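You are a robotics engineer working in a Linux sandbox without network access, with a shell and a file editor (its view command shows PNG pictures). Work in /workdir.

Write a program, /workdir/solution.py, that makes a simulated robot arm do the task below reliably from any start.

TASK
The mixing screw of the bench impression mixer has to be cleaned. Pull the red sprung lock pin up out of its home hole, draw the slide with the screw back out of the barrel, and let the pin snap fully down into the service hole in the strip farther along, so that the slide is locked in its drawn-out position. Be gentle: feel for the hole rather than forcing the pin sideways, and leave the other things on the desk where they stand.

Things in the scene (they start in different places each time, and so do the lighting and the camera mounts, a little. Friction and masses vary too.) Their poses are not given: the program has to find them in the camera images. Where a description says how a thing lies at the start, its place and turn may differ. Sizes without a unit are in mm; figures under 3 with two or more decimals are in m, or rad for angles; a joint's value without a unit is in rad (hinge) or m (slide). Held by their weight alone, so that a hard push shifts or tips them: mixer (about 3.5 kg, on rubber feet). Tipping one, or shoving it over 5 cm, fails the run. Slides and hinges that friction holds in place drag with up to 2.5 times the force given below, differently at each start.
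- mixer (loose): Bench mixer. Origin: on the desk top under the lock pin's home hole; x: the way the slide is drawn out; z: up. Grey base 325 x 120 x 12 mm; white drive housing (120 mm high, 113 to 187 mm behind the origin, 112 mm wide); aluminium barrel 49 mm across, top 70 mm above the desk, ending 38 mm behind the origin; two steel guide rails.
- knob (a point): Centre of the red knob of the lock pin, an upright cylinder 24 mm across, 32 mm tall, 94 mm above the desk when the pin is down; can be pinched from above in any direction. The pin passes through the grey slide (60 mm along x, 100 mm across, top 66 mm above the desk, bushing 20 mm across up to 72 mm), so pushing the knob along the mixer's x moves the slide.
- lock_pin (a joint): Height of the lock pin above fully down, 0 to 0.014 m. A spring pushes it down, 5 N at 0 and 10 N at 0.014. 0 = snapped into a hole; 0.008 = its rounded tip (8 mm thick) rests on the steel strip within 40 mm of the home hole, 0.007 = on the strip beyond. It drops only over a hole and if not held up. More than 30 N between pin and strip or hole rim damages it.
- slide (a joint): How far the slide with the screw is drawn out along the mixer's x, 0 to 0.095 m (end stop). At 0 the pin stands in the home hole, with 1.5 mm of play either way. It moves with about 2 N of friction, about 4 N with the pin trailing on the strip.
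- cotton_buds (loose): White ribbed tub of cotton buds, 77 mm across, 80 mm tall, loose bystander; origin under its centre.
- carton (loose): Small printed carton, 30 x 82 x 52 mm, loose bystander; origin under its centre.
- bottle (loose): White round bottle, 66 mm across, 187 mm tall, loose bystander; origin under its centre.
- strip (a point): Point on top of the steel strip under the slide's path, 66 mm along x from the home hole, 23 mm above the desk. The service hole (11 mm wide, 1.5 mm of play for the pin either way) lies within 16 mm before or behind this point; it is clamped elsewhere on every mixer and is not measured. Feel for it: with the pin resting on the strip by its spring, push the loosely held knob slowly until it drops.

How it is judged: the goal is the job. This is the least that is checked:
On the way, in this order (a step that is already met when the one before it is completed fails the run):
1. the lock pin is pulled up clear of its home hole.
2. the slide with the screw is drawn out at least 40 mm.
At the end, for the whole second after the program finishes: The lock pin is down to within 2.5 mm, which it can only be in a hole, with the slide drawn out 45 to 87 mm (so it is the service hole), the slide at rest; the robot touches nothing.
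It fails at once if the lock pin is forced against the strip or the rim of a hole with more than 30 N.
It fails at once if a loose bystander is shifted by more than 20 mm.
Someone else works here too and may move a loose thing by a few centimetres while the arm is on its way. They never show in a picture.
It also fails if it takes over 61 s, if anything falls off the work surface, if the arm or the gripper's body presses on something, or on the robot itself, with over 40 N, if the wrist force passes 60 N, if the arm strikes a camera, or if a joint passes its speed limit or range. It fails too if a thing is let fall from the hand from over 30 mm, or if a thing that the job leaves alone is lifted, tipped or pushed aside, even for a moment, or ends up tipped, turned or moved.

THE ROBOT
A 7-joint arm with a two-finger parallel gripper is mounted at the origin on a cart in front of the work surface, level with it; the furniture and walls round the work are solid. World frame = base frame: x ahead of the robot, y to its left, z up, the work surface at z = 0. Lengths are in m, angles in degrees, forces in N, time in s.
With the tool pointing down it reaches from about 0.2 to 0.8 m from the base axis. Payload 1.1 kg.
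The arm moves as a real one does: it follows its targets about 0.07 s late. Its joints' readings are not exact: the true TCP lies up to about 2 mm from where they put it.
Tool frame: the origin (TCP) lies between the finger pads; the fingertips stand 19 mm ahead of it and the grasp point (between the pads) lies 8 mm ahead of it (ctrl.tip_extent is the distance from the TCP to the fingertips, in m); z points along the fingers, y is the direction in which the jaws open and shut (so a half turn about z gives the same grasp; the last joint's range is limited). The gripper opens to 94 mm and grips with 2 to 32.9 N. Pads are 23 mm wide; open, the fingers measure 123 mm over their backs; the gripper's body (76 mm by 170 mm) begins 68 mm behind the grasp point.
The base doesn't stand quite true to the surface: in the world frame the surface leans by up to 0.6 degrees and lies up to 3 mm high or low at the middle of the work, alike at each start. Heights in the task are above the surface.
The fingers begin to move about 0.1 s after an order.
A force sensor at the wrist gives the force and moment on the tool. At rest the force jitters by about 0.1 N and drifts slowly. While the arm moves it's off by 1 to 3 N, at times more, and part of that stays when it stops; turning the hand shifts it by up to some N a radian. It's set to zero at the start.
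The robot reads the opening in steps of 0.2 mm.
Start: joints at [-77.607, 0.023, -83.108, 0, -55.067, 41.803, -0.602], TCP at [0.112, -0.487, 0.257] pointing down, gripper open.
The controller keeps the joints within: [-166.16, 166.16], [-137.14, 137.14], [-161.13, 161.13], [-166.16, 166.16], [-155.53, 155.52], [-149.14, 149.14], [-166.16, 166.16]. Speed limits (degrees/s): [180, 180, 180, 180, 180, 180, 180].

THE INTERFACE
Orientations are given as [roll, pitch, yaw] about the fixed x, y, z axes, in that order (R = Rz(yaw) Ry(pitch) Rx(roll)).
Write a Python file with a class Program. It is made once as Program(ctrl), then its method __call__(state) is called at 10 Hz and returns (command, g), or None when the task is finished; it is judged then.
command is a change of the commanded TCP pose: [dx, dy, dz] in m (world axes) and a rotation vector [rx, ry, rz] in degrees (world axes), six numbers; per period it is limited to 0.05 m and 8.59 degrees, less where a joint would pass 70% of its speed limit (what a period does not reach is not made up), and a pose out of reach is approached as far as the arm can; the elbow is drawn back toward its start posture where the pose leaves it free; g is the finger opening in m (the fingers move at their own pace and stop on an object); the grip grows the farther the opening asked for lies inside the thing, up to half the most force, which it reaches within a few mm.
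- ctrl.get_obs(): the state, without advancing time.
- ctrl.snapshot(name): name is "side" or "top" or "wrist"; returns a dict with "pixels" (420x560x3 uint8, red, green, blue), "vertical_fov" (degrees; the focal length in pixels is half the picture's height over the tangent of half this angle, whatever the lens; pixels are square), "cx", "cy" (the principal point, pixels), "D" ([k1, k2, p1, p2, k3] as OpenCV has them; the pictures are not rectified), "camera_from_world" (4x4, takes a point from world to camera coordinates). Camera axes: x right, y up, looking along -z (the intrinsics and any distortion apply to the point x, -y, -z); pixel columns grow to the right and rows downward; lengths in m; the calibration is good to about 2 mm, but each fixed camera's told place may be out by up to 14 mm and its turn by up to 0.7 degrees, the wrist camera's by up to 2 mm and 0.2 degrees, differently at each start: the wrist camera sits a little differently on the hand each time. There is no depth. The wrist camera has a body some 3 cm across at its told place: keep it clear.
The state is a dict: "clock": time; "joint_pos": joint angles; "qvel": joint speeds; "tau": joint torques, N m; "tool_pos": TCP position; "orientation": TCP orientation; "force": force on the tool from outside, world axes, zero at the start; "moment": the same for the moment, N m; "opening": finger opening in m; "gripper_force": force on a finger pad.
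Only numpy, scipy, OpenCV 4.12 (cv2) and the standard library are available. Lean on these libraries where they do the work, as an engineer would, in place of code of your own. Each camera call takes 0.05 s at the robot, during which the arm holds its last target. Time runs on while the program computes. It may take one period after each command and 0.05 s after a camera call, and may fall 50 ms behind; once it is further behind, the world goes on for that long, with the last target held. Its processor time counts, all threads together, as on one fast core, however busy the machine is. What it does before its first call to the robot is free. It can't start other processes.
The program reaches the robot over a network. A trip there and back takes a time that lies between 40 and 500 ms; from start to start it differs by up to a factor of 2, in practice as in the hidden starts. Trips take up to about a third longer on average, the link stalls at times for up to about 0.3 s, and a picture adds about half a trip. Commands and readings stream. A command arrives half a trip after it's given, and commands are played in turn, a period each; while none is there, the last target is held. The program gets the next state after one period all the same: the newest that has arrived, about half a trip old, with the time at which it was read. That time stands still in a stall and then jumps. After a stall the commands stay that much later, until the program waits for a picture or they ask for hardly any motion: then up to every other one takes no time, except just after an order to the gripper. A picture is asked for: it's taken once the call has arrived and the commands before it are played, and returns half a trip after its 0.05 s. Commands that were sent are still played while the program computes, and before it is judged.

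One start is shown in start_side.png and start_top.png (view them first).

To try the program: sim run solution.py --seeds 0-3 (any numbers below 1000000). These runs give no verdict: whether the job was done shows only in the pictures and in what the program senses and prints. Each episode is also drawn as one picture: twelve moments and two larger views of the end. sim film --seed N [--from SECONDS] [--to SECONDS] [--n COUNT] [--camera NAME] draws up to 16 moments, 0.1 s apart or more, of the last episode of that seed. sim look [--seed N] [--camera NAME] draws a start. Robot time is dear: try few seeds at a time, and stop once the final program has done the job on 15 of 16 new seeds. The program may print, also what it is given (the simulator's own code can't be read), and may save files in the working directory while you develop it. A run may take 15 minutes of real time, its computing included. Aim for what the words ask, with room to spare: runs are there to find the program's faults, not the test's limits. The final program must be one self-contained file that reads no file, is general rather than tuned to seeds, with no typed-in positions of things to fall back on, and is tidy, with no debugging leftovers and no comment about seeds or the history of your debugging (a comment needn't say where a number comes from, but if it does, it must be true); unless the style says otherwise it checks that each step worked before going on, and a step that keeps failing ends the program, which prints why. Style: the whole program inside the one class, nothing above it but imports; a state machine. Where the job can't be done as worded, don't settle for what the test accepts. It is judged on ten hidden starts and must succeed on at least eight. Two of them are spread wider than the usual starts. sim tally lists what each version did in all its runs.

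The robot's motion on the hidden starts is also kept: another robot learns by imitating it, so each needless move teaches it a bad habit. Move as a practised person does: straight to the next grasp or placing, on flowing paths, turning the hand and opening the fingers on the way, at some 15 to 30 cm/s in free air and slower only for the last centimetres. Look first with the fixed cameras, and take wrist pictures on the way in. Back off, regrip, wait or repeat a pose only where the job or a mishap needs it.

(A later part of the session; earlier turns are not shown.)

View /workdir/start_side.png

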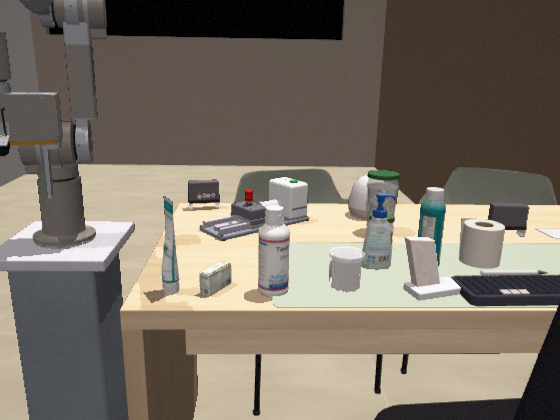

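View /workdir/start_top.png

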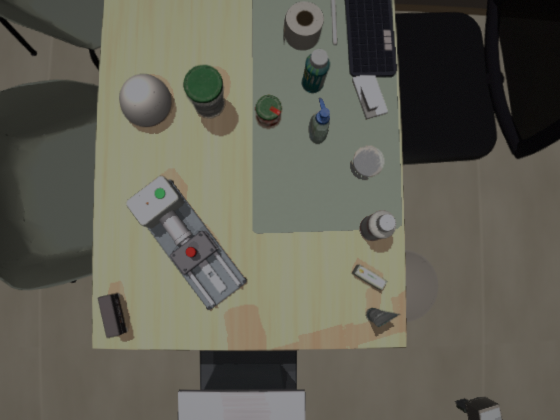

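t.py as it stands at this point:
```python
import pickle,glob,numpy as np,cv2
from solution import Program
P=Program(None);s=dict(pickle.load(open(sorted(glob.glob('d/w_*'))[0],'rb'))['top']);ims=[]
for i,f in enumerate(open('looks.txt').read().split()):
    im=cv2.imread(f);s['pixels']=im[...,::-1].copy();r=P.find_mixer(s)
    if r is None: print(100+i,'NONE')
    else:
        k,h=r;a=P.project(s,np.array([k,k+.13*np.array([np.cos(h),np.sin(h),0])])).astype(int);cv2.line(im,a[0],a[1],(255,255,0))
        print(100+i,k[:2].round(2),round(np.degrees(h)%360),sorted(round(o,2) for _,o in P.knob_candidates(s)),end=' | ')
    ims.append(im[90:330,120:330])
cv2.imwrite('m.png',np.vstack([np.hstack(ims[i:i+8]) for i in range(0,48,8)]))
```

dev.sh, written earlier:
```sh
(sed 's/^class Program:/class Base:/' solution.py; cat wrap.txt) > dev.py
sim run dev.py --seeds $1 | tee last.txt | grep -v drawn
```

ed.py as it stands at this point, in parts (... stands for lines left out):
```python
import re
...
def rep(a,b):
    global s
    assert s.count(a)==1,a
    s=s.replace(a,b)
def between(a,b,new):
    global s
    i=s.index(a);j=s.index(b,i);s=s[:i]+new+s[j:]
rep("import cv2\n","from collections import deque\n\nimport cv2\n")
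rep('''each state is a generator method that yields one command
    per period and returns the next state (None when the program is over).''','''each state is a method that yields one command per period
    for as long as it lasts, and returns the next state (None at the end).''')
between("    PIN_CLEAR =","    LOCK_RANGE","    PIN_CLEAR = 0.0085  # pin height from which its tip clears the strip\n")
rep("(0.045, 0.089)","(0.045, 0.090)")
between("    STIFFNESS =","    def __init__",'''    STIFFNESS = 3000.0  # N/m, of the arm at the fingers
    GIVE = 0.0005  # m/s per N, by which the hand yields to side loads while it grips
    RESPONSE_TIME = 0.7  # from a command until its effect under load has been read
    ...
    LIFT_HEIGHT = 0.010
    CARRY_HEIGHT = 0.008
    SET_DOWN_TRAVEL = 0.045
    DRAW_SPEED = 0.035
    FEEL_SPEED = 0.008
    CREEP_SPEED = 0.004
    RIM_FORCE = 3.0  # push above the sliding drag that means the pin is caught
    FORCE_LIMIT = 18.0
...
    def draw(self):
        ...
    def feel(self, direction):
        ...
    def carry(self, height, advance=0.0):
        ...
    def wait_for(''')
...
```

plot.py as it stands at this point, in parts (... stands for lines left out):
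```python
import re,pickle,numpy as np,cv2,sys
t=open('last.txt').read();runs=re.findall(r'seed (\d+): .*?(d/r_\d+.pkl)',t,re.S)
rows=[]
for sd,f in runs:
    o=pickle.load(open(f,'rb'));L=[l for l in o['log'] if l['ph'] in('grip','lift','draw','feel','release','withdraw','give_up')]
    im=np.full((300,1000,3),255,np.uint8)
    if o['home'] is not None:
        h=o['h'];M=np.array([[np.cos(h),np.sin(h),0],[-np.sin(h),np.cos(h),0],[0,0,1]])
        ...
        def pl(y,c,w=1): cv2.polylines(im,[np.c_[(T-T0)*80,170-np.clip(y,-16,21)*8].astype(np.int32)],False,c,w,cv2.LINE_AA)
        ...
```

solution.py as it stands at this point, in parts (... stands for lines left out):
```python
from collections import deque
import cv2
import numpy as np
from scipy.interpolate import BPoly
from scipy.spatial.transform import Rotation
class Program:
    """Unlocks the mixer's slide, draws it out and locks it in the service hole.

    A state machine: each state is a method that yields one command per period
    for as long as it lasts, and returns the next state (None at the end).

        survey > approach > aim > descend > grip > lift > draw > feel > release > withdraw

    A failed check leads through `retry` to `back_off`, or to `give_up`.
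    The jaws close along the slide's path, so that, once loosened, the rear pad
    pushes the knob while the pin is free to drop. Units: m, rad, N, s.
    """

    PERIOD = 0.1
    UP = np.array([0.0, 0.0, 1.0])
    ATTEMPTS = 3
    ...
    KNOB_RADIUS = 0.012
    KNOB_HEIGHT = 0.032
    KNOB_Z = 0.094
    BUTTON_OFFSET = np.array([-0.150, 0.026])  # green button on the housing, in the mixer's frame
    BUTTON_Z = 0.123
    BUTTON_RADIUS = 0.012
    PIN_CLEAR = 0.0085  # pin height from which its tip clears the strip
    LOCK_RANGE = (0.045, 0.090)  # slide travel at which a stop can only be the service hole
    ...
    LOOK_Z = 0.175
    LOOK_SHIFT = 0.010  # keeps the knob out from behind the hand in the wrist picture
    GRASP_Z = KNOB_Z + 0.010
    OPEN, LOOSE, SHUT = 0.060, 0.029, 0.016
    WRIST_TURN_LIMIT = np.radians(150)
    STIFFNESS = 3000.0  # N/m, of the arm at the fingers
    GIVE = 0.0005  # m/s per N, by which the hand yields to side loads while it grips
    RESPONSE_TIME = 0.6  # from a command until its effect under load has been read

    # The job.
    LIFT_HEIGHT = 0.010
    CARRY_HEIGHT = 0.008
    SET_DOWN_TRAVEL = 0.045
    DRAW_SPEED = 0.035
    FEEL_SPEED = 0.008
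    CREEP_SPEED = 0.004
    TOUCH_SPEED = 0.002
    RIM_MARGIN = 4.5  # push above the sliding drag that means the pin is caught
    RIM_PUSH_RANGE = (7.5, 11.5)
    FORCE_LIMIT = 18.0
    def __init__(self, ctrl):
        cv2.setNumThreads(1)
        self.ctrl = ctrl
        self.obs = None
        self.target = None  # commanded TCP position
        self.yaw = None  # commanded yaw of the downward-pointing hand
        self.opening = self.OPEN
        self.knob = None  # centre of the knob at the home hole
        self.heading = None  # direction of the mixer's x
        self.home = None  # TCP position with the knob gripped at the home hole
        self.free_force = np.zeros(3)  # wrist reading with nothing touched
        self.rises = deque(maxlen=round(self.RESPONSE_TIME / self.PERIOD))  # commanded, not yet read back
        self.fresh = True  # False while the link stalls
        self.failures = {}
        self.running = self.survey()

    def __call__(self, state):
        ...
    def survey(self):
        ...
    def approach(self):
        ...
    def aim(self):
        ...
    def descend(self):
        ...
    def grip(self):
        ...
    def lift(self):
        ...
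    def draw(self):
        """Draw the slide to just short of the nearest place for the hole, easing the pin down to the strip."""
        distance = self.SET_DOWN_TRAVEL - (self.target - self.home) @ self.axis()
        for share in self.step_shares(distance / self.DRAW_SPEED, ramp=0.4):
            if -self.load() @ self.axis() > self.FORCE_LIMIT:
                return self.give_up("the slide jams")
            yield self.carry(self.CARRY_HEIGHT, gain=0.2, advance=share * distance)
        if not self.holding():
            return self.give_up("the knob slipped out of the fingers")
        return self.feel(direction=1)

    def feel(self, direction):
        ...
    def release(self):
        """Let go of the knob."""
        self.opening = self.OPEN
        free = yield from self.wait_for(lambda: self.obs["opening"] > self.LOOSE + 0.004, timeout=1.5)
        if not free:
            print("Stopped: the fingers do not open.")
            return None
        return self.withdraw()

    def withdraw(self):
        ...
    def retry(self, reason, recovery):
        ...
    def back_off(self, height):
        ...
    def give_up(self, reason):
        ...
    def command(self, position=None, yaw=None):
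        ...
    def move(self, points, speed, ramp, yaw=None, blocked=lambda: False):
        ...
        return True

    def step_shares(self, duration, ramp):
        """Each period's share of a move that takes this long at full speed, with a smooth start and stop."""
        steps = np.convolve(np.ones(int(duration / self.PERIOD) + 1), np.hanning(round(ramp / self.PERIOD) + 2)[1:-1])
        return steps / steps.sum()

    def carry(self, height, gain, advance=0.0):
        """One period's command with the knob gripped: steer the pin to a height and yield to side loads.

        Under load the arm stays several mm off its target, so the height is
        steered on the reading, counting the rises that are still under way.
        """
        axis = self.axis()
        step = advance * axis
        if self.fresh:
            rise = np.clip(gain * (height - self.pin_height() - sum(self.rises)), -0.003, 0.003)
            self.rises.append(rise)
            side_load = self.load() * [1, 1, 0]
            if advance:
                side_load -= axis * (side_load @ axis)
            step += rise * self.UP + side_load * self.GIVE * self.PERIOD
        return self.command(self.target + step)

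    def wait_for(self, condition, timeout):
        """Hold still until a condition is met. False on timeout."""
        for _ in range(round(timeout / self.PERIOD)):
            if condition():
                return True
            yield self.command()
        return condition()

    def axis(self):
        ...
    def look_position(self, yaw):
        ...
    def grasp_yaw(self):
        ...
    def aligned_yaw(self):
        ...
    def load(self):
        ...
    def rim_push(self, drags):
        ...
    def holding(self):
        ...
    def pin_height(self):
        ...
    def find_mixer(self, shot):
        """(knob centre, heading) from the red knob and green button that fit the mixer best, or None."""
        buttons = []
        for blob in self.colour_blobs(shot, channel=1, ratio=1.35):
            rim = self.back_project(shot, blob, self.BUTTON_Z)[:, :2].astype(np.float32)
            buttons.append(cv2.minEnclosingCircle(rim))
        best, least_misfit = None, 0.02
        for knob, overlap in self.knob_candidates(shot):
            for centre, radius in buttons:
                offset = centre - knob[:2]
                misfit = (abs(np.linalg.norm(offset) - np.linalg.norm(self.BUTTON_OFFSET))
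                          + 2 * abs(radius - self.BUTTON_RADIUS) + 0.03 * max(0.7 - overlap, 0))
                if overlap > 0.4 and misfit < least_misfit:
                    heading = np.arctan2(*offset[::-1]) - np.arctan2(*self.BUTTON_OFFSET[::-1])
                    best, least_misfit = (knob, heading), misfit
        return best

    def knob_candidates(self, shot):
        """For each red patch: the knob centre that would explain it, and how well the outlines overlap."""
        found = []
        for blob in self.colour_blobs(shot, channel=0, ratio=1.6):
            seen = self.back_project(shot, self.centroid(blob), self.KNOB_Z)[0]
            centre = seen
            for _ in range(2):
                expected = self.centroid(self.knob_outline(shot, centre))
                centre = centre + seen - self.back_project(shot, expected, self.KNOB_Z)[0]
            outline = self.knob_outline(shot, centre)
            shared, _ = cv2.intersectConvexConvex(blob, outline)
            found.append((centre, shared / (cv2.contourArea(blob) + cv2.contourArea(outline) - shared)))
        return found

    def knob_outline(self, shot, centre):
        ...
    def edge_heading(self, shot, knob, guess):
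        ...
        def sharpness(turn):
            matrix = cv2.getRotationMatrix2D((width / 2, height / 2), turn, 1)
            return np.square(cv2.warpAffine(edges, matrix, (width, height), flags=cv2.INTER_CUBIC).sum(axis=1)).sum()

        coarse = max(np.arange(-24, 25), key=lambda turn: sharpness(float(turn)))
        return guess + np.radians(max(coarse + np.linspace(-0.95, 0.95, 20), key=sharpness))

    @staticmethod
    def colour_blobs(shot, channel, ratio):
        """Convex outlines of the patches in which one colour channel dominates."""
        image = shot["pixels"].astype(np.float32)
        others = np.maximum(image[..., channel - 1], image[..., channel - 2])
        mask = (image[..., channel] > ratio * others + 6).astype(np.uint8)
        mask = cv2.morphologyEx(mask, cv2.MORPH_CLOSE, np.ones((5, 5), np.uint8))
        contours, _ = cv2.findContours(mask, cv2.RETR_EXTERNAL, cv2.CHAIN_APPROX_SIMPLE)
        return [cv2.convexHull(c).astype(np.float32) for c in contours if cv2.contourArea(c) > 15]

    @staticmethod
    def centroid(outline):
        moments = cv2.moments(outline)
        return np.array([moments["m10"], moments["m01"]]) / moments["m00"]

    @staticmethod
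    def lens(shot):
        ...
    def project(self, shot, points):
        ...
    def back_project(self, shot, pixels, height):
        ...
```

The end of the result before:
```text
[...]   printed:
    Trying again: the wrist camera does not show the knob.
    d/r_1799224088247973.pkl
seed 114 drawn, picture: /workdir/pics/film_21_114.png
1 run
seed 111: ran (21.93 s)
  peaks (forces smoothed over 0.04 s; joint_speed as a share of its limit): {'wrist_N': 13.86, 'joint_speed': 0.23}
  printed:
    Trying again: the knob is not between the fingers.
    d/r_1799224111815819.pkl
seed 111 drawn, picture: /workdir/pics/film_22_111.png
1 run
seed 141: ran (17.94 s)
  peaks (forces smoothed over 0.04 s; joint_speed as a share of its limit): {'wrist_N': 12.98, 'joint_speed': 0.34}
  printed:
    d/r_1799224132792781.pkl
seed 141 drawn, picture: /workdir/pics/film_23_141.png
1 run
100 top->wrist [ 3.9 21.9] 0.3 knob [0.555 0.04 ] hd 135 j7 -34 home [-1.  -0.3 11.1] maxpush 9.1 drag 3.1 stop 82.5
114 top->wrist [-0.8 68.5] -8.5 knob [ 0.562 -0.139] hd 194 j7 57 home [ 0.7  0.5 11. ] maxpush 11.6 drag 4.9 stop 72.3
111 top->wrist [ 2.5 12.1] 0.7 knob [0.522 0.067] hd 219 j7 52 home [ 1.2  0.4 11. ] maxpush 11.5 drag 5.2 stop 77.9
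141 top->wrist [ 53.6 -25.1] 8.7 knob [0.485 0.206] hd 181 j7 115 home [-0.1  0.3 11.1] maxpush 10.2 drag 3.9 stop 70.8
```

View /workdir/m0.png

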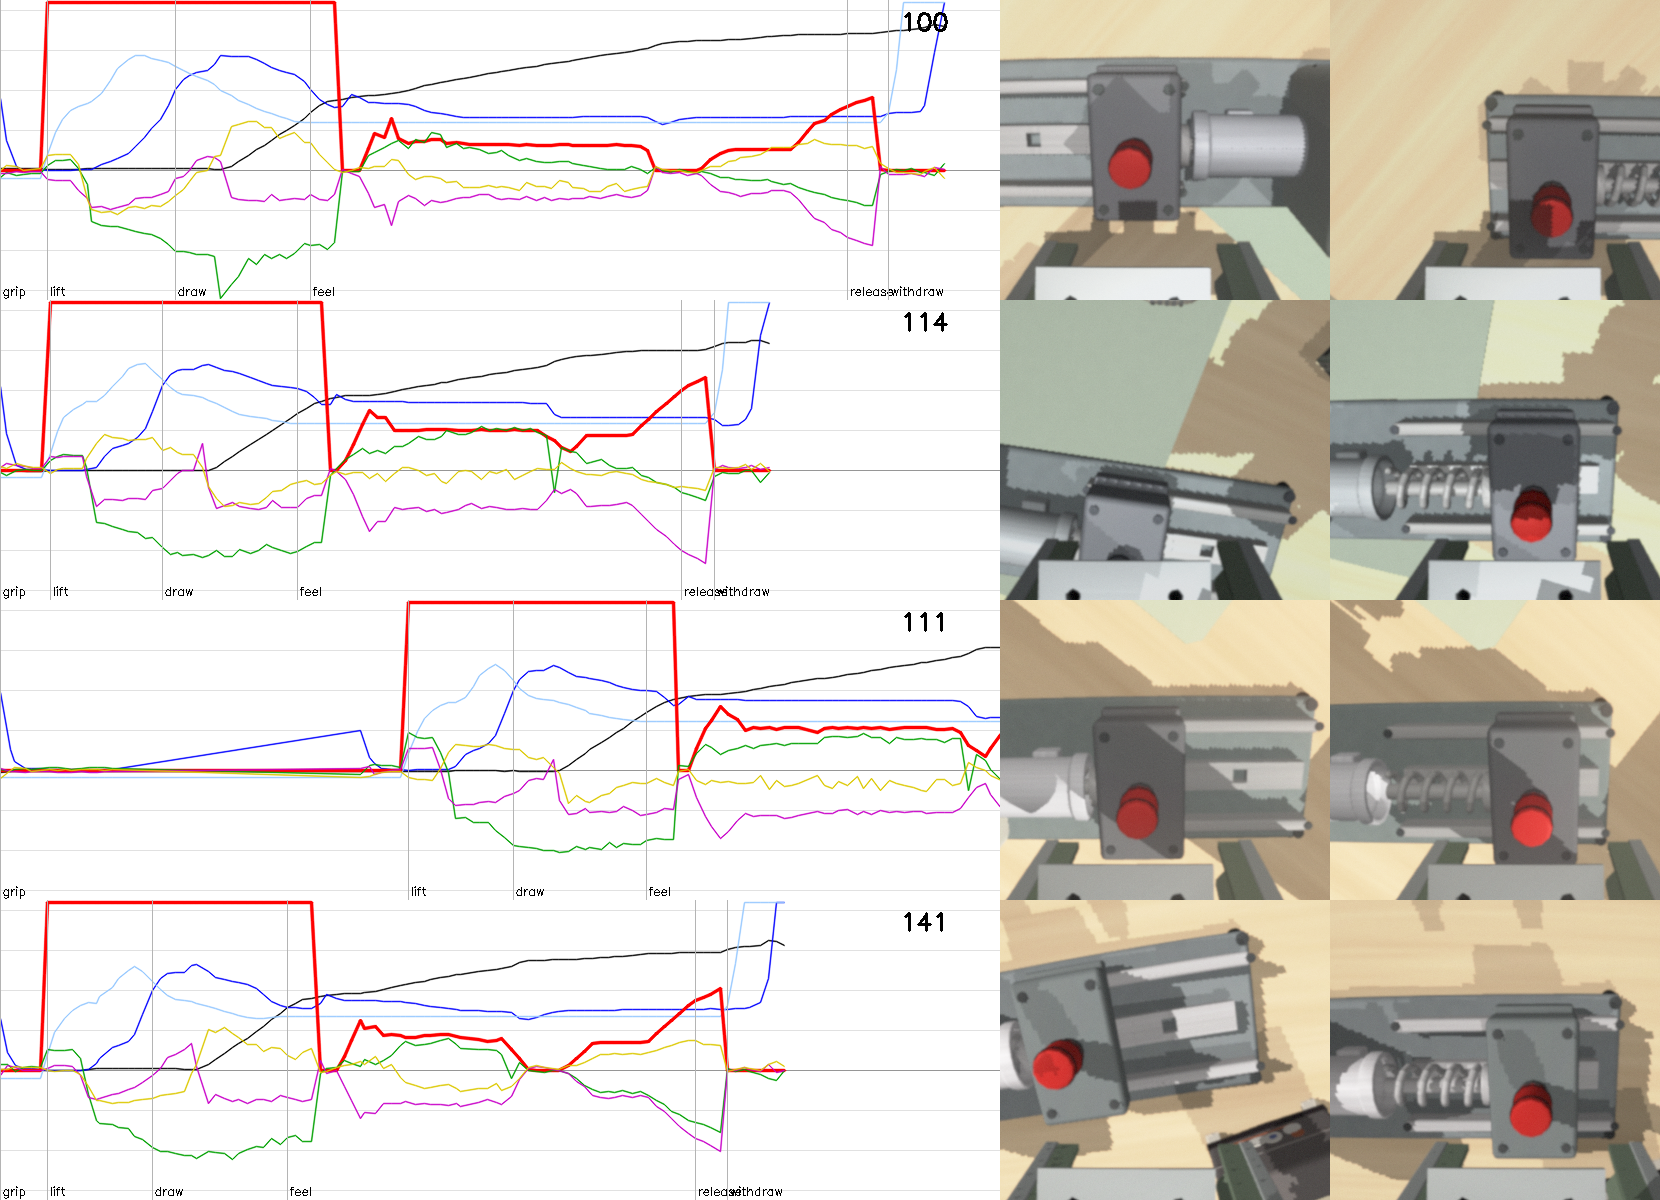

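```bash
cd /workdir; cat > ed4.py <<'E'
exec(open('ed.py').read().split('rep("import cv2')[0])
rep("gain=0.4)","max_climb=0.03)")
rep("gain=0.2, advance","max_climb=0.003, advance")
rep("def carry(self, height, gain, advance","def carry(self, height, max_climb, advance")
rep("rise = np.clip(gain * (height - self.pin_height() - sum(self.rises)), -0.003, 0.003)","shortfall = height - self.pin_height() - sum(self.rises)\n            rise = np.clip(0.4 * shortfall, -0.002, max_climb * self.PERIOD)")
rep("RESPONSE_TIME = 0.6","RESPONSE_TIME = 0.7")
rep('''    def wait_for(self, condition, timeout):''','''    def open_fingers(self):
        """Open and hold still until the fingers are off the knob. False if they stay on it."""
        self.opening = self.OPEN
        return (yield from self.wait_for(lambda: self.obs["opening"] > self.LOOSE + 0.004, timeout=1.5))

    def wait_for(self, condition, timeout):''')
rep('''        self.opening = self.OPEN
        free = yield from self.wait_for(lambda: self.obs["opening"] > self.LOOSE + 0.004, timeout=1.5)
        if not free:''','''        if not (yield from self.open_fingers()):''')
rep('''        self.opening = self.OPEN
        yield from self.wait_for(lambda: self.obs["opening"] > self.LOOSE + 0.004, timeout=1.5)
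        yaw =''','''        if not (yield from self.open_fingers()):
            print("Stopped: the fingers do not open.")
            return None
        yaw =''')
rep("A failed check leads through `retry` to `back_off`, or to `give_up`.","A failed check leads through `retry` to another attempt, or to `give_up`.")
open('solution.py','w').write(s)
E
python3 ed4.py; sed -n 1,250p solution.py
cat > chk.py <<'E'
import re,pickle,numpy as np,cv2,subprocess
from solution import Program
P=Program(None)
for sd,f in re.findall(r'seed (\d+): .*?(d/r_\d+.pkl)',open('last.txt').read(),re.S):
    o=pickle.load(open(f,'rb'));w=[s for n,s in o['shots'] if n=='wrist'];side=o['shots'][-1][1];h=o['h'];M=np.array([[np.cos(h),np.sin(h)],[-np.sin(h),np.cos(h)]])
    k0,i0=max(P.knob_candidates(w[-2]),key=lambda a:a[1]);k1,i1=max(P.knob_candidates(w[-1]),key=lambda a:a[1])
    s0=dict(side);s0['pixels']=cv2.imread(subprocess.run(['sim','look','--seed',sd,'--camera','side'],capture_output=True,text=True).stdout.split()[-1])[...,::-1].copy()
    def res(s,k):
        p=P.project(s,k[None])[0];b=min(P.colour_blobs(s,0,1.6),key=lambda b:np.linalg.norm(P.centroid(b)-p));return P.centroid(b)-p,cv2.contourArea(b)
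    (a,A),(b,B)=res(s0,k0),res(side,k1)
    print(sd,'iou %.2f'%i0,'slide,lateral',(M@(k1-k0)[:2]*1e3).round(1),'turn %.1f'%np.degrees(P.edge_heading(w[-1],k1,h)-h),'pin height %.1f'%((a-b)[1]*2.9),'du %.1f'%(a-b)[0],'areas',A,B)
E
bash dev.sh 2000-2007; python3 plot.py; python3 chk.py
```

View /workdir/m0.png

View /workdir/m1.png

```text
from collections import deque

import cv2
import numpy as np
from scipy.interpolate import BPoly
from scipy.spatial.transform import Rotation


class Program:
    """Unlocks the mixer's slide, draws it out and locks it in the service hole.

    A state machine: each state is a method that yields one command per period
    for as long as it lasts, and returns the next state (None at the end).

        survey > approach > aim > descend > grip > lift > draw > feel > release > withdraw

    A failed check leads through `retry` to another attempt, or to `give_up`.
    The jaws close along the slide's path, so that, once loosened, the rear pad
    pushes the knob while the pin is free to drop. Units: m, rad, N, s.
    """

    PERIOD = 0.1
    UP = np.array([0.0, 0.0, 1.0])
    ATTEMPTS = 3

    # The mixer.
    KNOB_RADIUS = 0.012
    KNOB_HEIGHT = 0.032
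    KNOB_Z = 0.094
    BUTTON_OFFSET = np.array([-0.150, 0.026])  # green button on the housing, in the mixer's frame
    BUTTON_Z = 0.123
    BUTTON_RADIUS = 0.012
    PIN_CLEAR = 0.0085  # pin height from which its tip clears the strip
    LOCK_RANGE = (0.045, 0.090)  # slide travel at which a stop can only be the service hole

    # The hand.
    LOOK_Z = 0.175
    LOOK_SHIFT = 0.010  # keeps the knob out from behind the hand in the wrist picture
    GRASP_Z = KNOB_Z + 0.010
    OPEN, LOOSE, SHUT = 0.060, 0.029, 0.016
    WRIST_TURN_LIMIT = np.radians(150)
    STIFFNESS = 3000.0  # N/m, of the arm at the fingers
    GIVE = 0.0005  # m/s per N, by which the hand yields to side loads while it grips
    RESPONSE_TIME = 0.7  # from a command until its effect under load has been read

    # The job.
    LIFT_HEIGHT = 0.010
    CARRY_HEIGHT = 0.008
    SET_DOWN_TRAVEL = 0.045
    DRAW_SPEED = 0.035
    FEEL_SPEED = 0.008
    CREEP_SPEED = 0.004
    TOUCH_SPEED = 0.002
    RIM_MARGIN = 4.5  # push above the sliding drag that means the pin is caught
    RIM_PUSH_RANGE = (7.5, 11.5)
    FORCE_LIMIT = 18.0

    def __init__(self, ctrl):
        cv2.setNumThreads(1)
        self.ctrl = ctrl
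        self.obs = None
        self.target = None  # commanded TCP position
        self.yaw = None  # commanded yaw of the downward-pointing hand
        self.opening = self.OPEN
        self.knob = None  # centre of the knob at the home hole
        self.heading = None  # direction of the mixer's x
        self.home = None  # TCP position with the knob gripped at the home hole
        self.free_force = np.zeros(3)  # wrist reading with nothing touched
        self.rises = deque(maxlen=round(self.RESPONSE_TIME / self.PERIOD))  # commanded, not yet read back
        self.fresh = True  # False while the link stalls
        self.failures = {}
        self.running = self.survey()

    def __call__(self, state):
        self.fresh = self.obs is None or state["clock"] > self.obs["clock"]
        self.obs = state
        while self.running is not None:
            try:
                return next(self.running)
            except StopIteration as finished:
                self.running = finished.value
        return None

    # ------------------------------------------------------------------ states

    def survey(self):
        """Find the mixer with the top camera."""
        self.target = np.array(self.obs["tool_pos"])
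        self.yaw = np.radians(self.obs["orientation"][2])
        for _ in range(self.ATTEMPTS):
            found = self.find_mixer(self.ctrl.snapshot("top"))
            if found is not None:
                self.knob, self.heading = found
                return self.approach()
            yield self.command()
        print("Stopped: the top camera does not show the mixer.")
        return None

    def approach(self):
        """Arc over the things on the desk to above the knob, turning the hand on the way."""
        yaw = self.grasp_yaw()
        start, goal = self.target, self.look_position(yaw)
        rise = np.append(start[:2] + 0.3 * (goal - start)[:2], 0.30)
        sink = np.append(start[:2] + 0.93 * (goal - start)[:2], 0.33)
        yield from self.move([rise, sink, goal], speed=0.28, ramp=0.8, yaw=yaw)
        return self.aim()

    def aim(self):
        """Locate the knob and the slide's direction with the wrist camera."""
        shot = self.ctrl.snapshot("wrist")
        near = [(overlap, centre) for centre, overlap in self.knob_candidates(shot)
                if overlap > 0.25 and np.linalg.norm(centre - self.knob) < 0.10]
        if not near:
            return self.retry("the wrist camera does not show the knob", self.back_off(self.LOOK_Z + 0.10))
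        overlap, self.knob = max(near, key=lambda candidate: candidate[0])
        self.heading = self.edge_heading(shot, self.knob, self.heading)
        if overlap < 0.68:
            return self.retry("the knob is partly hidden", self.back_off(self.LOOK_Z))
        return self.descend()

    def descend(self):
        """Curve in over the knob and come straight down round it."""
        self.free_force = np.array(self.ctrl.get_obs()["force"])
        over = np.append(self.knob[:2], self.target[2] - 0.01)
        above = np.append(self.knob[:2], self.LOOK_Z - 0.025)
        grasp = np.append(self.knob[:2], self.GRASP_Z)
        arrived = yield from self.move([over, above, grasp], speed=0.15, ramp=0.7, yaw=self.aligned_yaw(),
                                       blocked=lambda: np.linalg.norm(self.load()) > 8)
        if not arrived:
            return self.retry("the fingers hit something on the way down", self.back_off(self.LOOK_Z))
        return self.grip()

    def grip(self):
        """Pinch the knob and note where that puts the home hole."""
        self.opening = self.SHUT
        held = yield from self.wait_for(self.holding, timeout=1.5)
        if not held:
            return self.retry("the knob is not between the fingers", self.back_off(self.LOOK_Z))
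        axis = self.axis()
        self.home = np.array(self.obs["tool_pos"]) + axis * (self.load() @ axis) / self.STIFFNESS
        return self.lift()

    def lift(self):
        """Pull the pin clear of its hole; the spring's pull shows that it came along."""
        self.rises.clear()
        for _ in range(round(5.0 / self.PERIOD)):
            pull = -self.load()[2]
            if not self.holding() or pull > self.FORCE_LIMIT:
                break
            if self.pin_height() > self.PIN_CLEAR and pull > 4:
                return self.draw()
            yield self.carry(self.LIFT_HEIGHT, max_climb=0.03)
        return self.retry("the pin did not come up", self.back_off(self.LOOK_Z))

    def draw(self):
        """Draw the slide to just short of the nearest place for the hole, easing the pin down to the strip."""
        distance = self.SET_DOWN_TRAVEL - (self.target - self.home) @ self.axis()
        for share in self.step_shares(distance / self.DRAW_SPEED, ramp=0.4):
            if -self.load() @ self.axis() > self.FORCE_LIMIT:
                return self.give_up("the slide jams")
            yield self.carry(self.CARRY_HEIGHT, max_climb=0.003, advance=share * distance)
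        if not self.holding():
            return self.give_up("the knob slipped out of the fingers")
        return self.feel(direction=1)

    def feel(self, direction):
        """Push the loosely held knob along the strip until the pin has dropped and is caught.

        The push slackens as the pin snaps in; from there the hand only creeps,
        until the hole's far rim stops the slide.
        """
        self.opening = self.LOOSE
        way = direction * self.axis()
        gap = self.LOOSE / 2 - self.KNOB_RADIUS
        nearest, farthest = self.LOCK_RANGE
        drags = []
        creep_until = -np.inf
        speed = self.FEEL_SPEED
        for _ in range(round(15.0 / self.PERIOD)):
            progress = (self.obs["tool_pos"] - self.home) @ way - gap
            travel = direction * progress
            if progress > max(direction * nearest, direction * farthest):
                break
            if self.fresh and self.obs["opening"] > self.LOOSE - 0.002:
                push = 2 * self.obs["gripper_force"]  # the reading is the mean of the two pads
                headroom = self.rim_push(drags) - push
                if headroom < 0 and nearest < travel < farthest:
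                    return self.release()
                if push > self.FORCE_LIMIT:
                    return self.give_up(f"the slide jams at {travel * 1000:.0f} mm")
                if len(drags) >= 3 and push < 0.5 * np.median(drags):
                    creep_until = progress + 0.005
                if push > 1.5:
                    drags.append(push)
                top_speed = self.CREEP_SPEED if progress < creep_until else self.FEEL_SPEED
                speed = np.interp(headroom, [1.0, 4.0], [self.TOUCH_SPEED, top_speed])
            yield self.command(self.target + way * speed * self.PERIOD)
        return self.retry("the pin found no hole", self.feel(-direction))

    def release(self):
        """Let go of the knob."""
        if not (yield from self.open_fingers()):
            print("Stopped: the fingers do not open.")
            return None
        return self.withdraw()

    def withdraw(self):
        """Rise clear of the mixer."""
        yield from self.move([np.append(self.target[:2], max(self.target[2], self.LOOK_Z))], speed=0.18, ramp=0.5)
        return None

    def retry(self, reason, recovery):
        """The recovery state, unless this failure has come up too often."""
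        self.failures[reason] = self.failures.get(reason, 0) + 1
        if self.failures[reason] >= self.ATTEMPTS:
            return self.give_up(reason)
        print(f"Trying again: {reason}.")
        return recovery

    def back_off(self, height):
        """Open, rise and move to where the wrist camera should see the knob."""
        if not (yield from self.open_fingers()):
            print("Stopped: the fingers do not open.")
            return None
        yaw = self.aligned_yaw()
        clear = np.append(self.target[:2], height)
        goal = np.append(self.look_position(yaw)[:2], height)
        yield from self.move([clear, clear, goal], speed=0.18, ramp=0.5, yaw=yaw)
        return self.aim()

    def give_up(self, reason):
        """Say why the job cannot go on and leave the mixer alone."""
        print(f"Stopped: {reason}.")
        return self.release()

    # ------------------------------------------------------------------ motion

    def command(self, position=None, yaw=None):
        """The command that takes the target to a position and yaw; by default it holds still."""
        position = self.target if position is None else position
        yaw = self.yaw if yaw is None else yaw
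        change = np.r_[position - self.target, 0, 0, np.degrees(yaw - self.yaw)]
        self.target, self.yaw = position, yaw
        return change, self.opening

    def move(self, points, speed, ramp, yaw=None, blocked=lambda: False):
        """Follow the Bezier curve from the target through these control points. False if blocked."""
        curve = BPoly(np.array([self.target, *points])[:, None], [0, 1])
        knots = np.linspace(0, 1, 200)
        distance = np.r_[0, np.cumsum(np.linalg.norm(np.diff(curve(knots), axis=0), axis=1))]
seed 2000: ran (8.43 s)
  peaks (forces smoothed over 0.04 s; joint_speed as a share of its limit): {'wrist_N': 0.9, 'joint_speed': 0.25}
  printed:
    Trying again: the knob is partly hidden.
    Trying again: the knob is partly hidden.
    Stopped: the knob is partly hidden.
    d/r_1799224181566524.pkl
seed 2001: ran (16.9 s)
  peaks (forces smoothed over 0.04 s; joint_speed as a share of its limit): {'wrist_N': 12.42, 'joint_speed': 0.24}
  printed:
    d/r_1799224187845570.pkl
seed 2002: ran (19.27 s)
  peaks (forces smoothed over 0.04 s; joint_speed as a share of its limit): {'wrist_N': 12.84, 'joint_speed': 0.29}
  printed:
    d/r_1799224188663720.pkl
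seed 2003: ran (18.67 s)
  peaks (forces smoothed over 0.04 s; joint_speed as a share of its limit): {'wrist_N': 16.65, 'joint_speed': 0.21}
  printed:
    d/r_1799224187097323.pkl
seed 2004: ran (17.55 s)
  peaks (forces smoothed over 0.04 s; joint_speed as a share of its limit): {'wrist_N': 13.28, 'joint_speed': 0.23}
  printed:
    d/r_1799224195366450.pkl
seed 2005: ran (14.98 s)
  peaks (forces smoothed over 0.04 s; joint_speed as a share of its limit): {'wrist_N': 13.47, 'joint_speed': 0.22}
  printed:
    d/r_1799224199718852.pkl
seed 2006: ran (18.11 s)
  peaks (forces smoothed over 0.04 s; joint_speed as a share of its limit): {'wrist_N': 16.1, 'joint_speed': 0.29}
  printed:
    d/r_1799224203104403.pkl
seed 2007: ran (17.14 s)
  peaks (forces smoothed over 0.04 s; joint_speed as a share of its limit): {'wrist_N': 12.48, 'joint_speed': 0.24}
  printed:
    d/r_1799224204313671.pkl
8 run
2001 top->wrist [  3.2 -10.4] -0.7 knob [0.491 0.004] hd 226 j7 37 home [ 3.   0.5 10.8] maxpush 10.2 drag 2.6 stop 66.8
2002 top->wrist [ -0.4 -17.9] -0.4 knob [0.59  0.164] hd 161 j7 129 home [ 3.5  0.3 11. ] maxpush 9.7 drag 3.8 stop 74.7
2003 top->wrist [11.6 -2.1] -0.5 knob [0.622 0.014] hd 218 j7 47 home [ 3.3  0.7 11. ] maxpush 16.5 drag 5.5 stop 84.3
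2004 top->wrist [ 1.6 -7.8] -0.1 knob [ 0.59  -0.015] hd 184 j7 83 home [ 4.   0.3 10.7] maxpush 10.6 drag 4.0 stop 69.7
2005 top->wrist [-2.2 -8.6] -0.4 knob [0.607 0.092] hd 193 j7 85 home [ 1.4  0.4 10.9] maxpush 10.5 drag 4.0 stop 52.0
2006 top->wrist [-13.8  -1.7] -0.3 knob [0.504 0.123] hd 174 j7 112 home [ 2.2  0.4 11. ] maxpush 11.6 drag 5.0 stop 62.3
2007 top->wrist [ 0.3 -4.4] -0.8 knob [0.592 0.107] hd 183 j7 97 home [ 0.2  0.4 10.9] maxpush 9.5 drag 3.3 stop 61.9
2000 iou 0.54 slide,lateral [0.8 2.7] turn -0.1 pin height 0.3 du -0.2 areas 73.5 71.5
2001 iou 0.84 slide,lateral [66.2  0.6] turn 0.3 pin height -1.0 du -0.1 areas 82.0 95.5
2002 iou 0.86 slide,lateral [75.1 -1.7] turn -0.3 pin height -1.2 du 0.2 areas 73.0 68.0
2003 iou 0.82 slide,lateral [84.3  1.2] turn 0.4 pin height -1.6 du 0.3 areas 93.0 88.0
2004 iou 0.82 slide,lateral [70.4  0.5] turn -0.3 pin height -0.9 du -0.3 areas 95.0 92.5
2005 iou 0.85 slide,lateral [54.2  1.5] turn 0.4 pin height 0.3 du 0.3 areas 74.5 75.0
2006 iou 0.83 slide,lateral [60.7 -0.7] turn 0.3 pin height -1.2 du -0.0 areas 74.0 73.0
2007 iou 0.83 slide,lateral [61.   0.7] turn 0.3 pin height -0.3 du -0.1 areas 64.5 73.0
```

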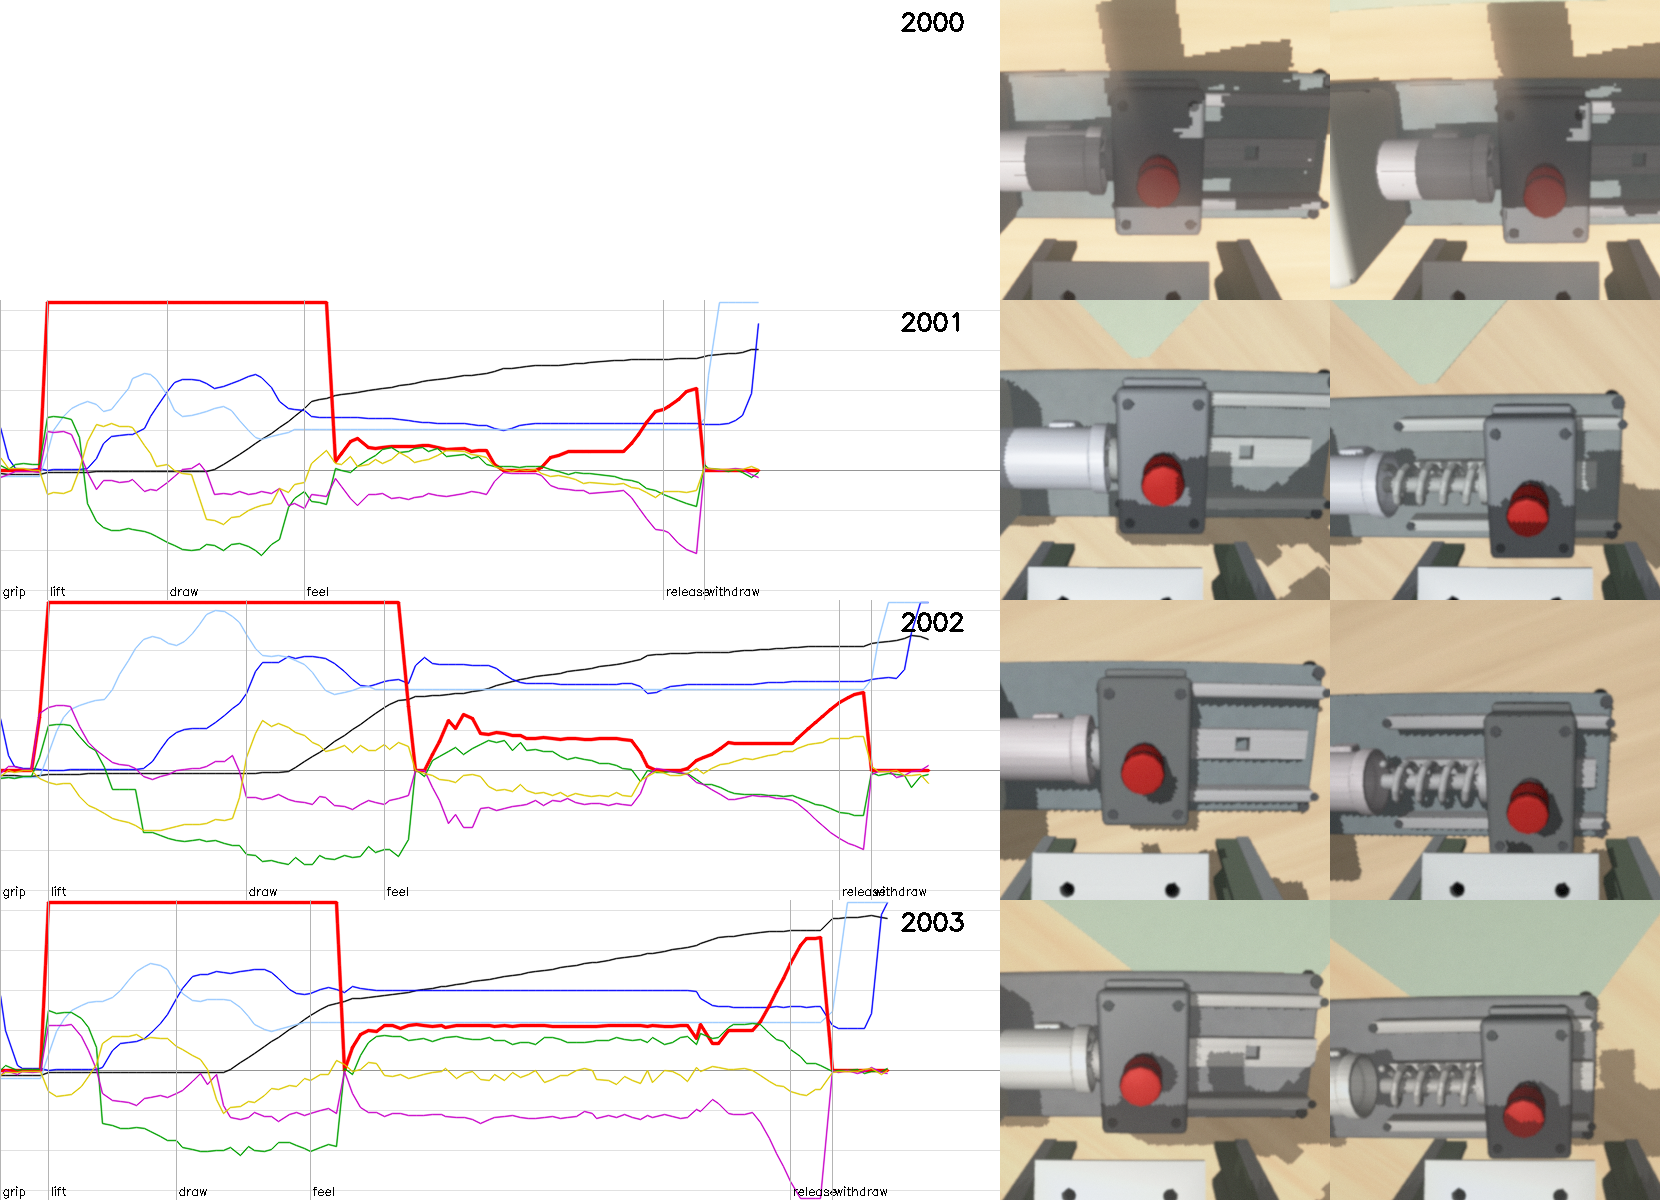

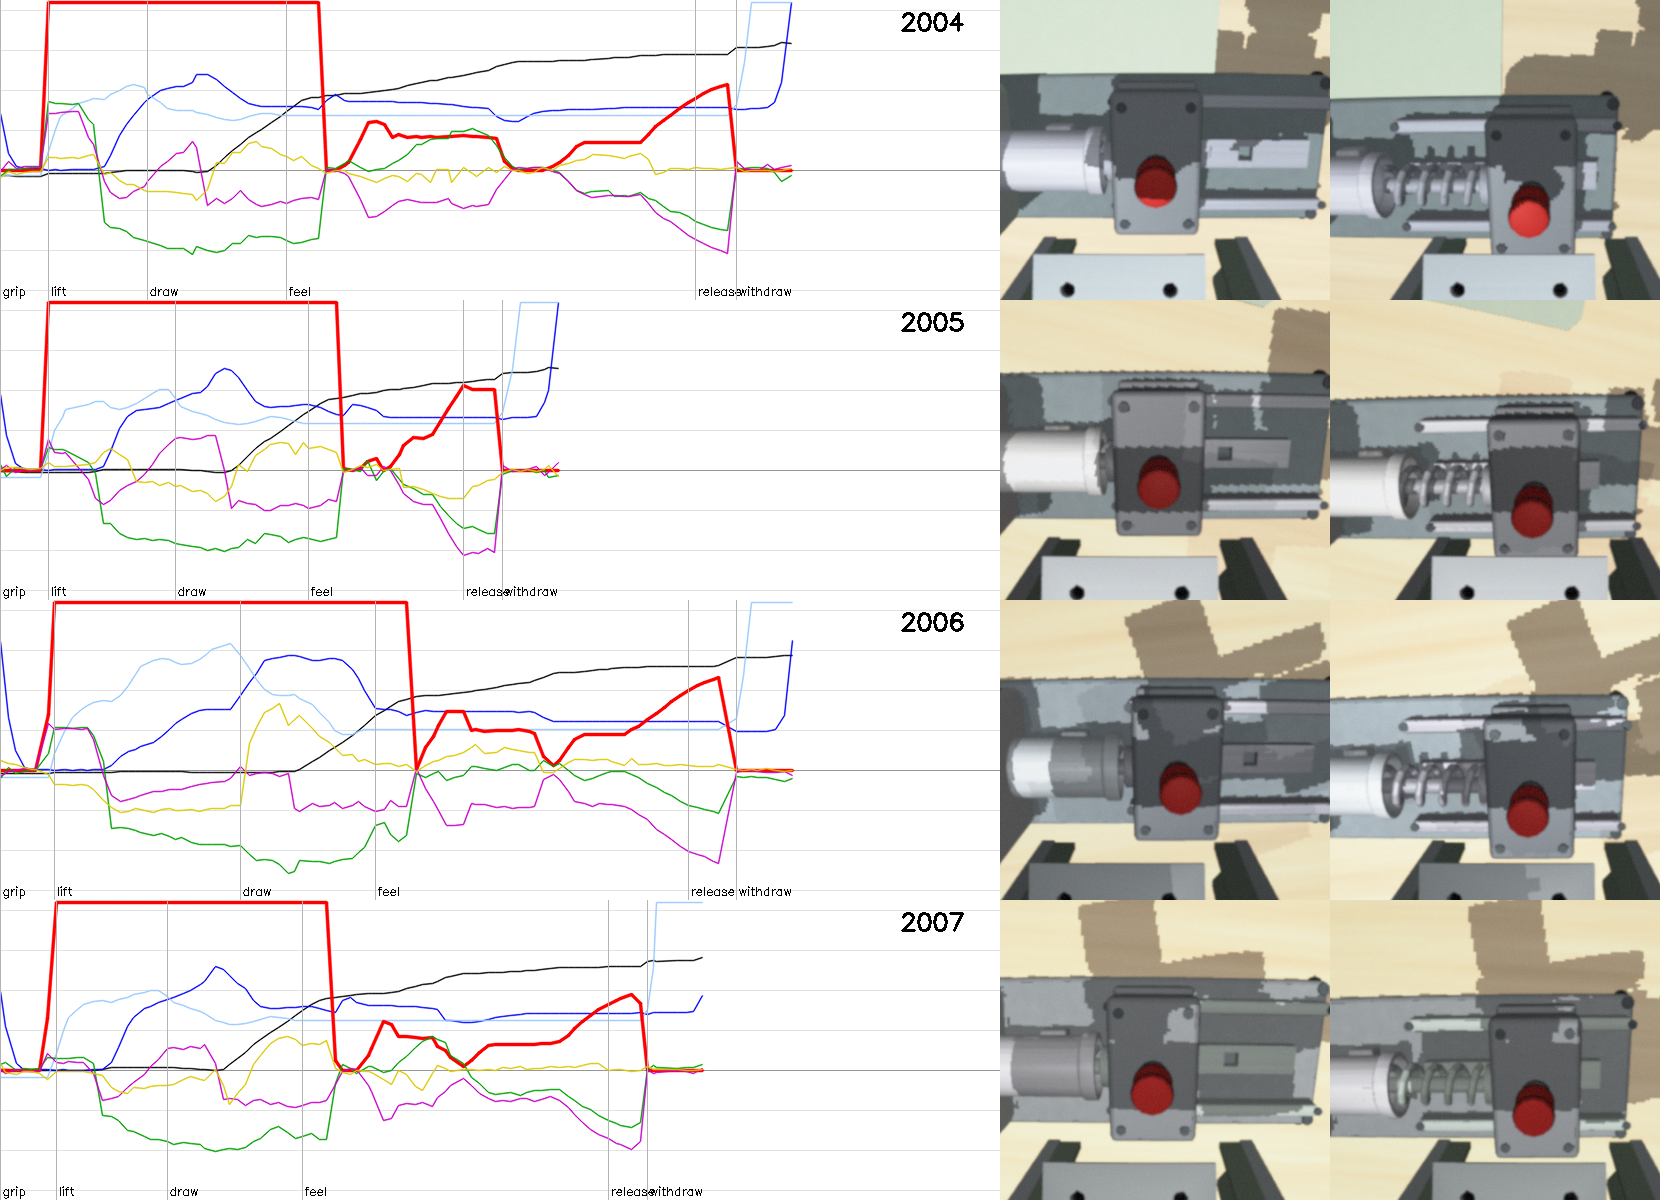

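```bash
cd /workdir; cat > ed5.py <<'E'
exec(open('ed.py').read().split('rep("import cv2')[0])
rep("push < 0.5 * np.median","push < 0.7 * np.median")
rep("channel=1, ratio=1.35","channel=1");rep("channel=0, ratio=1.6","channel=0")
between("    def colour_blobs","    @staticmethod\n    def centroid",'''    def colour_blobs(shot, channel):
        """Convex outlines of the patches in which one colour channel dominates.

        Glare washes colours out, so the patches are cut at several degrees of dominance.
        """
        image = shot["pixels"].astype(np.float32)
        others = np.maximum(image[..., channel - 1], image[..., channel - 2])
        dominance = (image[..., channel] - 6) / (others + 1)
        blobs = []
        for level in (1.6, 1.35, 1.2, 1.1):
            mask = cv2.morphologyEx((dominance > level).astype(np.uint8), cv2.MORPH_CLOSE, np.ones((5, 5), np.uint8))
            contours, _ = cv2.findContours(mask, cv2.RETR_LIST, cv2.CHAIN_APPROX_SIMPLE)
            hulls = [(cv2.contourArea(c), cv2.convexHull(c).astype(np.float32)) for c in contours]
            blobs += [hull for area, hull in hulls if area > max(25, 0.7 * cv2.contourArea(hull))]
        return blobs

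''')
s=s.replace("cv2.RETR_LIST","cv2.RETR_CCOMP").replace("contours, _ = cv2.findContours(mask, cv2.RETR_CCOMP, cv2.CHAIN_APPROX_SIMPLE)\n","contours, links = cv2.findContours(mask, cv2.RETR_CCOMP, cv2.CHAIN_APPROX_SIMPLE)\n")
between("            hulls = [","        return blobs",'''            for index, contour in enumerate(contours):
                hull = cv2.convexHull(contour).astype(np.float32)
                is_hole = links[0, index, 3] >= 0
                if not is_hole and cv2.contourArea(contour) > max(25, 0.7 * cv2.contourArea(hull)):
                    blobs.append(hull)
''')
open('solution.py','w').write(s)
E
cp solution.py v1.py; python3 ed5.py; sed -i 's/colour_blobs(s,0,1.6)/colour_blobs(s,0)/' chk.py
cat > u.py <<'E'
import pickle,glob,numpy as np,cv2,time,re
from solution import Program
import v1
P=Program(None);Q=v1.Program(None)
def glare(s,a):
    s=dict(s);im=s['pixels'].astype(np.float32);s['pixels']=np.clip(im*(1-a)+a*np.array([235,220,200]),0,255).astype(np.uint8);return s
for f in sorted(glob.glob('d/r_*'))[4:]:
    o=pickle.load(open(f,'rb'));top=o['shots'][0][1];w=o['shots'][-3][1]
    t=time.process_time();k,h=P.find_mixer(top);t1=time.process_time();k2,i=max(P.knob_candidates(w),key=lambda a:a[1]);t2=time.process_time()
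    q,g=Q.find_mixer(top);q2,j=max(Q.knob_candidates(w),key=lambda a:a[1])
    k3,i3=max(P.knob_candidates(glare(w,.25)),key=lambda a:a[1]);r=P.find_mixer(glare(top,.15))
    print('top',((k-q)[:2]*1e3).round(1),'%.1f'%np.degrees(h-g),'wrist',((k2-q2)[:2]*1e3).round(1),'%.2f %.2f'%(j,i),'glare',((k3-k2)[:2]*1e3).round(1),'%.2f'%i3,r and round(np.degrees(r[1]-h),1),'cpu %.3f %.3f'%(t1-t,t2-t1))
o=pickle.load(open('d/r_1799224199718852.pkl','rb'));w0,w1=[s for n,s in o['shots'] if n=='wrist'];h=o['h'];ax=np.array([np.cos(h),np.sin(h),0]);ay=np.array([-ax[1],ax[0],0]);k=o['log'][-1]['knob']
a,b=np.meshgrid(np.arange(-.1,.15,.00025),np.arange(-.075,.02,.00025));pts=np.r_[k[:2],.02]+a.reshape(-1,1)*ax+b.reshape(-1,1)*ay
im=np.vstack([cv2.remap(w['pixels'],P.project(w,pts).reshape(*a.shape,2),None,1) for w in (w0,w1)])
for x in range(0,1000,40):im[::4,x]=(0,255,0)
cv2.imwrite('m.png',im[...,::-1])
E
python3 u.py; python3 t.py | tr '|' '\n' | awk '{printf "%s ", $0}' | sed 's/\[0\.[0-9]*, [^]]*\]//g'; cp m.png m1.png; python3 u.py >/dev/null
```

View /workdir/m.png

```text
top [0.4 0.1] -0.1 wrist [-0.  0.] 0.83 0.89 glare [0.  0.1] 0.88 0.0 cpu 0.024 0.013
top [0. 0.] -0.1 wrist [-0.1 -0.1] 0.85 0.92 glare [0.1 0. ] 0.91 0.2 cpu 0.027 0.017
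top [0.1 0. ] 0.0 wrist [0.  0.1] 0.84 0.90 glare [0. 0.] 0.89 -0.1 cpu 0.021 0.012
top [0.1 0. ] 0.0 wrist [0.  0.1] 0.82 0.89 glare [0.  0.1] 0.88 -0.1 cpu 0.031 0.023
top [-0.7 -0.2] 0.3 wrist [-0.  0.] 0.82 0.89 glare [0.  0.1] 0.87 -0.0 cpu 0.019 0.018
top [-0.   0.3] -0.1 wrist [-0.1  0.1] 0.85 0.90 glare [ 0. -0.] 0.89 -0.1 cpu 0.020 0.022
top [0. 0.] -0.3 wrist [-0.1 -0.1] 0.80 0.86 glare [0.1 0.1] 0.85 0.3 cpu 0.023 0.016
top [-0.5  0.3] -0.1 wrist [0.  0.1] 0.84 0.89 glare [-0.  0.] 0.88 0.2 cpu 0.022 0.015
top [-0.3  0.6] 0.1 wrist [ 0.1 -0.1] 0.83 0.90 glare [-0.  0.] 0.89 -0.1 cpu 0.014 0.012
top [-0.   0.1] 0.1 wrist [-0.1  0.2] 0.79 0.86 glare [-0. -0.] 0.86 0.2 cpu 0.016 0.016
top [-0.3 -0.1] -0.0 wrist [ 0.1 -0.1] 0.70 0.78 glare [-0.1  0. ] 0.77 0.2 cpu 0.021 0.017
top [-0.   0.1] 0.2 wrist [0. 0.] 0.85 0.91 glare [0. 0.] 0.90 0.0 cpu 0.020 0.015
top [-0.2  0.2] -0.1 wrist [-0.6 -3.6] 0.54 0.89 glare [0.1 0.1] 0.87 0.1 cpu 0.014 0.013
top [ 0.  -0.1] 0.3 wrist [ 0.1 -0.2] 0.82 0.90 glare [-0. -0.] 0.89 -0.3 cpu 0.011 0.010
top [-0.1 -0.2] 0.0 wrist [-0.1  0. ] 0.84 0.90 glare [-0.  0.] 0.89 -0.1 cpu 0.013 0.010
top [-0.  -0.1] -0.1 wrist [0.1 0. ] 0.86 0.91 glare [-0.1 -0. ] 0.90 -0.0 cpu 0.014 0.010
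top [-0.2 -0.2] 0.1 wrist [-0.   0.1] 0.82 0.87 glare [0. 0.] 0.87 0.1 cpu 0.012 0.009
top [-0.2 -0.2] 0.2 wrist [0.  0.1] 0.85 0.91 glare [-0.  0.] 0.89 -0.3 cpu 0.012 0.011
top [ 0.  -0.3] 0.0 wrist [0. 0.] 0.83 0.89 glare [-0. -0.] 0.88 0.1 cpu 0.012 0.013
top [0. 0.] 0.0 wrist [-0.  0.] 0.83 0.89 glare [-0.   0.1] 0.87 0.0 cpu 0.012 0.009
100 [0.57 0.07] 134    101 [0.53 0.11] 207    102 [0.54 0.05] 193    103 [ 0.5  -0.05] 189    104 [0.49 0.19] 173    105 [0.54 0.06] 186    106 [ 0.49 -0.09] 143    107 [0.51 0.09] 218    108 [0.55 0.14] 171    109 [0.5 0.2] 188    110 [0.6  0.12] 194    111 [0.52 0.07] 220    112 [0.49 0.12] 165    113 [ 0.58 -0.01] 208    114 [ 0.58 -0.13] 193    115 [0.52 0.16] 185    116 [0.56 0.1 ] 188    117 [0.55 0.05] 157    118 [0.5  0.17] 156    119 [0.47 0.22] 186    120 [0.53 0.08] 204    121 [0.57 0.07] 195    122 [0.55 0.1 ] 151    123 [0.58 0.02] 185    124 [0.51 0.05] 185    125 [0.6  0.03] 137    126 [0.6  0.13] 182    127 [ 0.55 -0.05] 182    128 [0.61 0.  ] 164    129 [0.51 0.08] 222    130 [ 0.54 -0.08] 188    131 [0.63 0.12] 141    132 [0.62 0.19] 201    133 [0.55 0.07] 199    134 [0.5  0.01] 188    135 [0.61 0.06] 221    136 [0.6  0.01] 162    137 [ 0.49 -0.11] 197    138 [ 0.57 -0.01] 214    139 [ 0.58 -0.06] 161    140 [0.49 0.16] 165    141 [0.48 0.24] 181    142 [0.57 0.02] 220    143 [0.52 0.03] 181    144 [0.52 0.02] 169    145 [0.59 0.09] 185    146 [0.5  0.01] 194    147 [0.56 0.18] 203
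```

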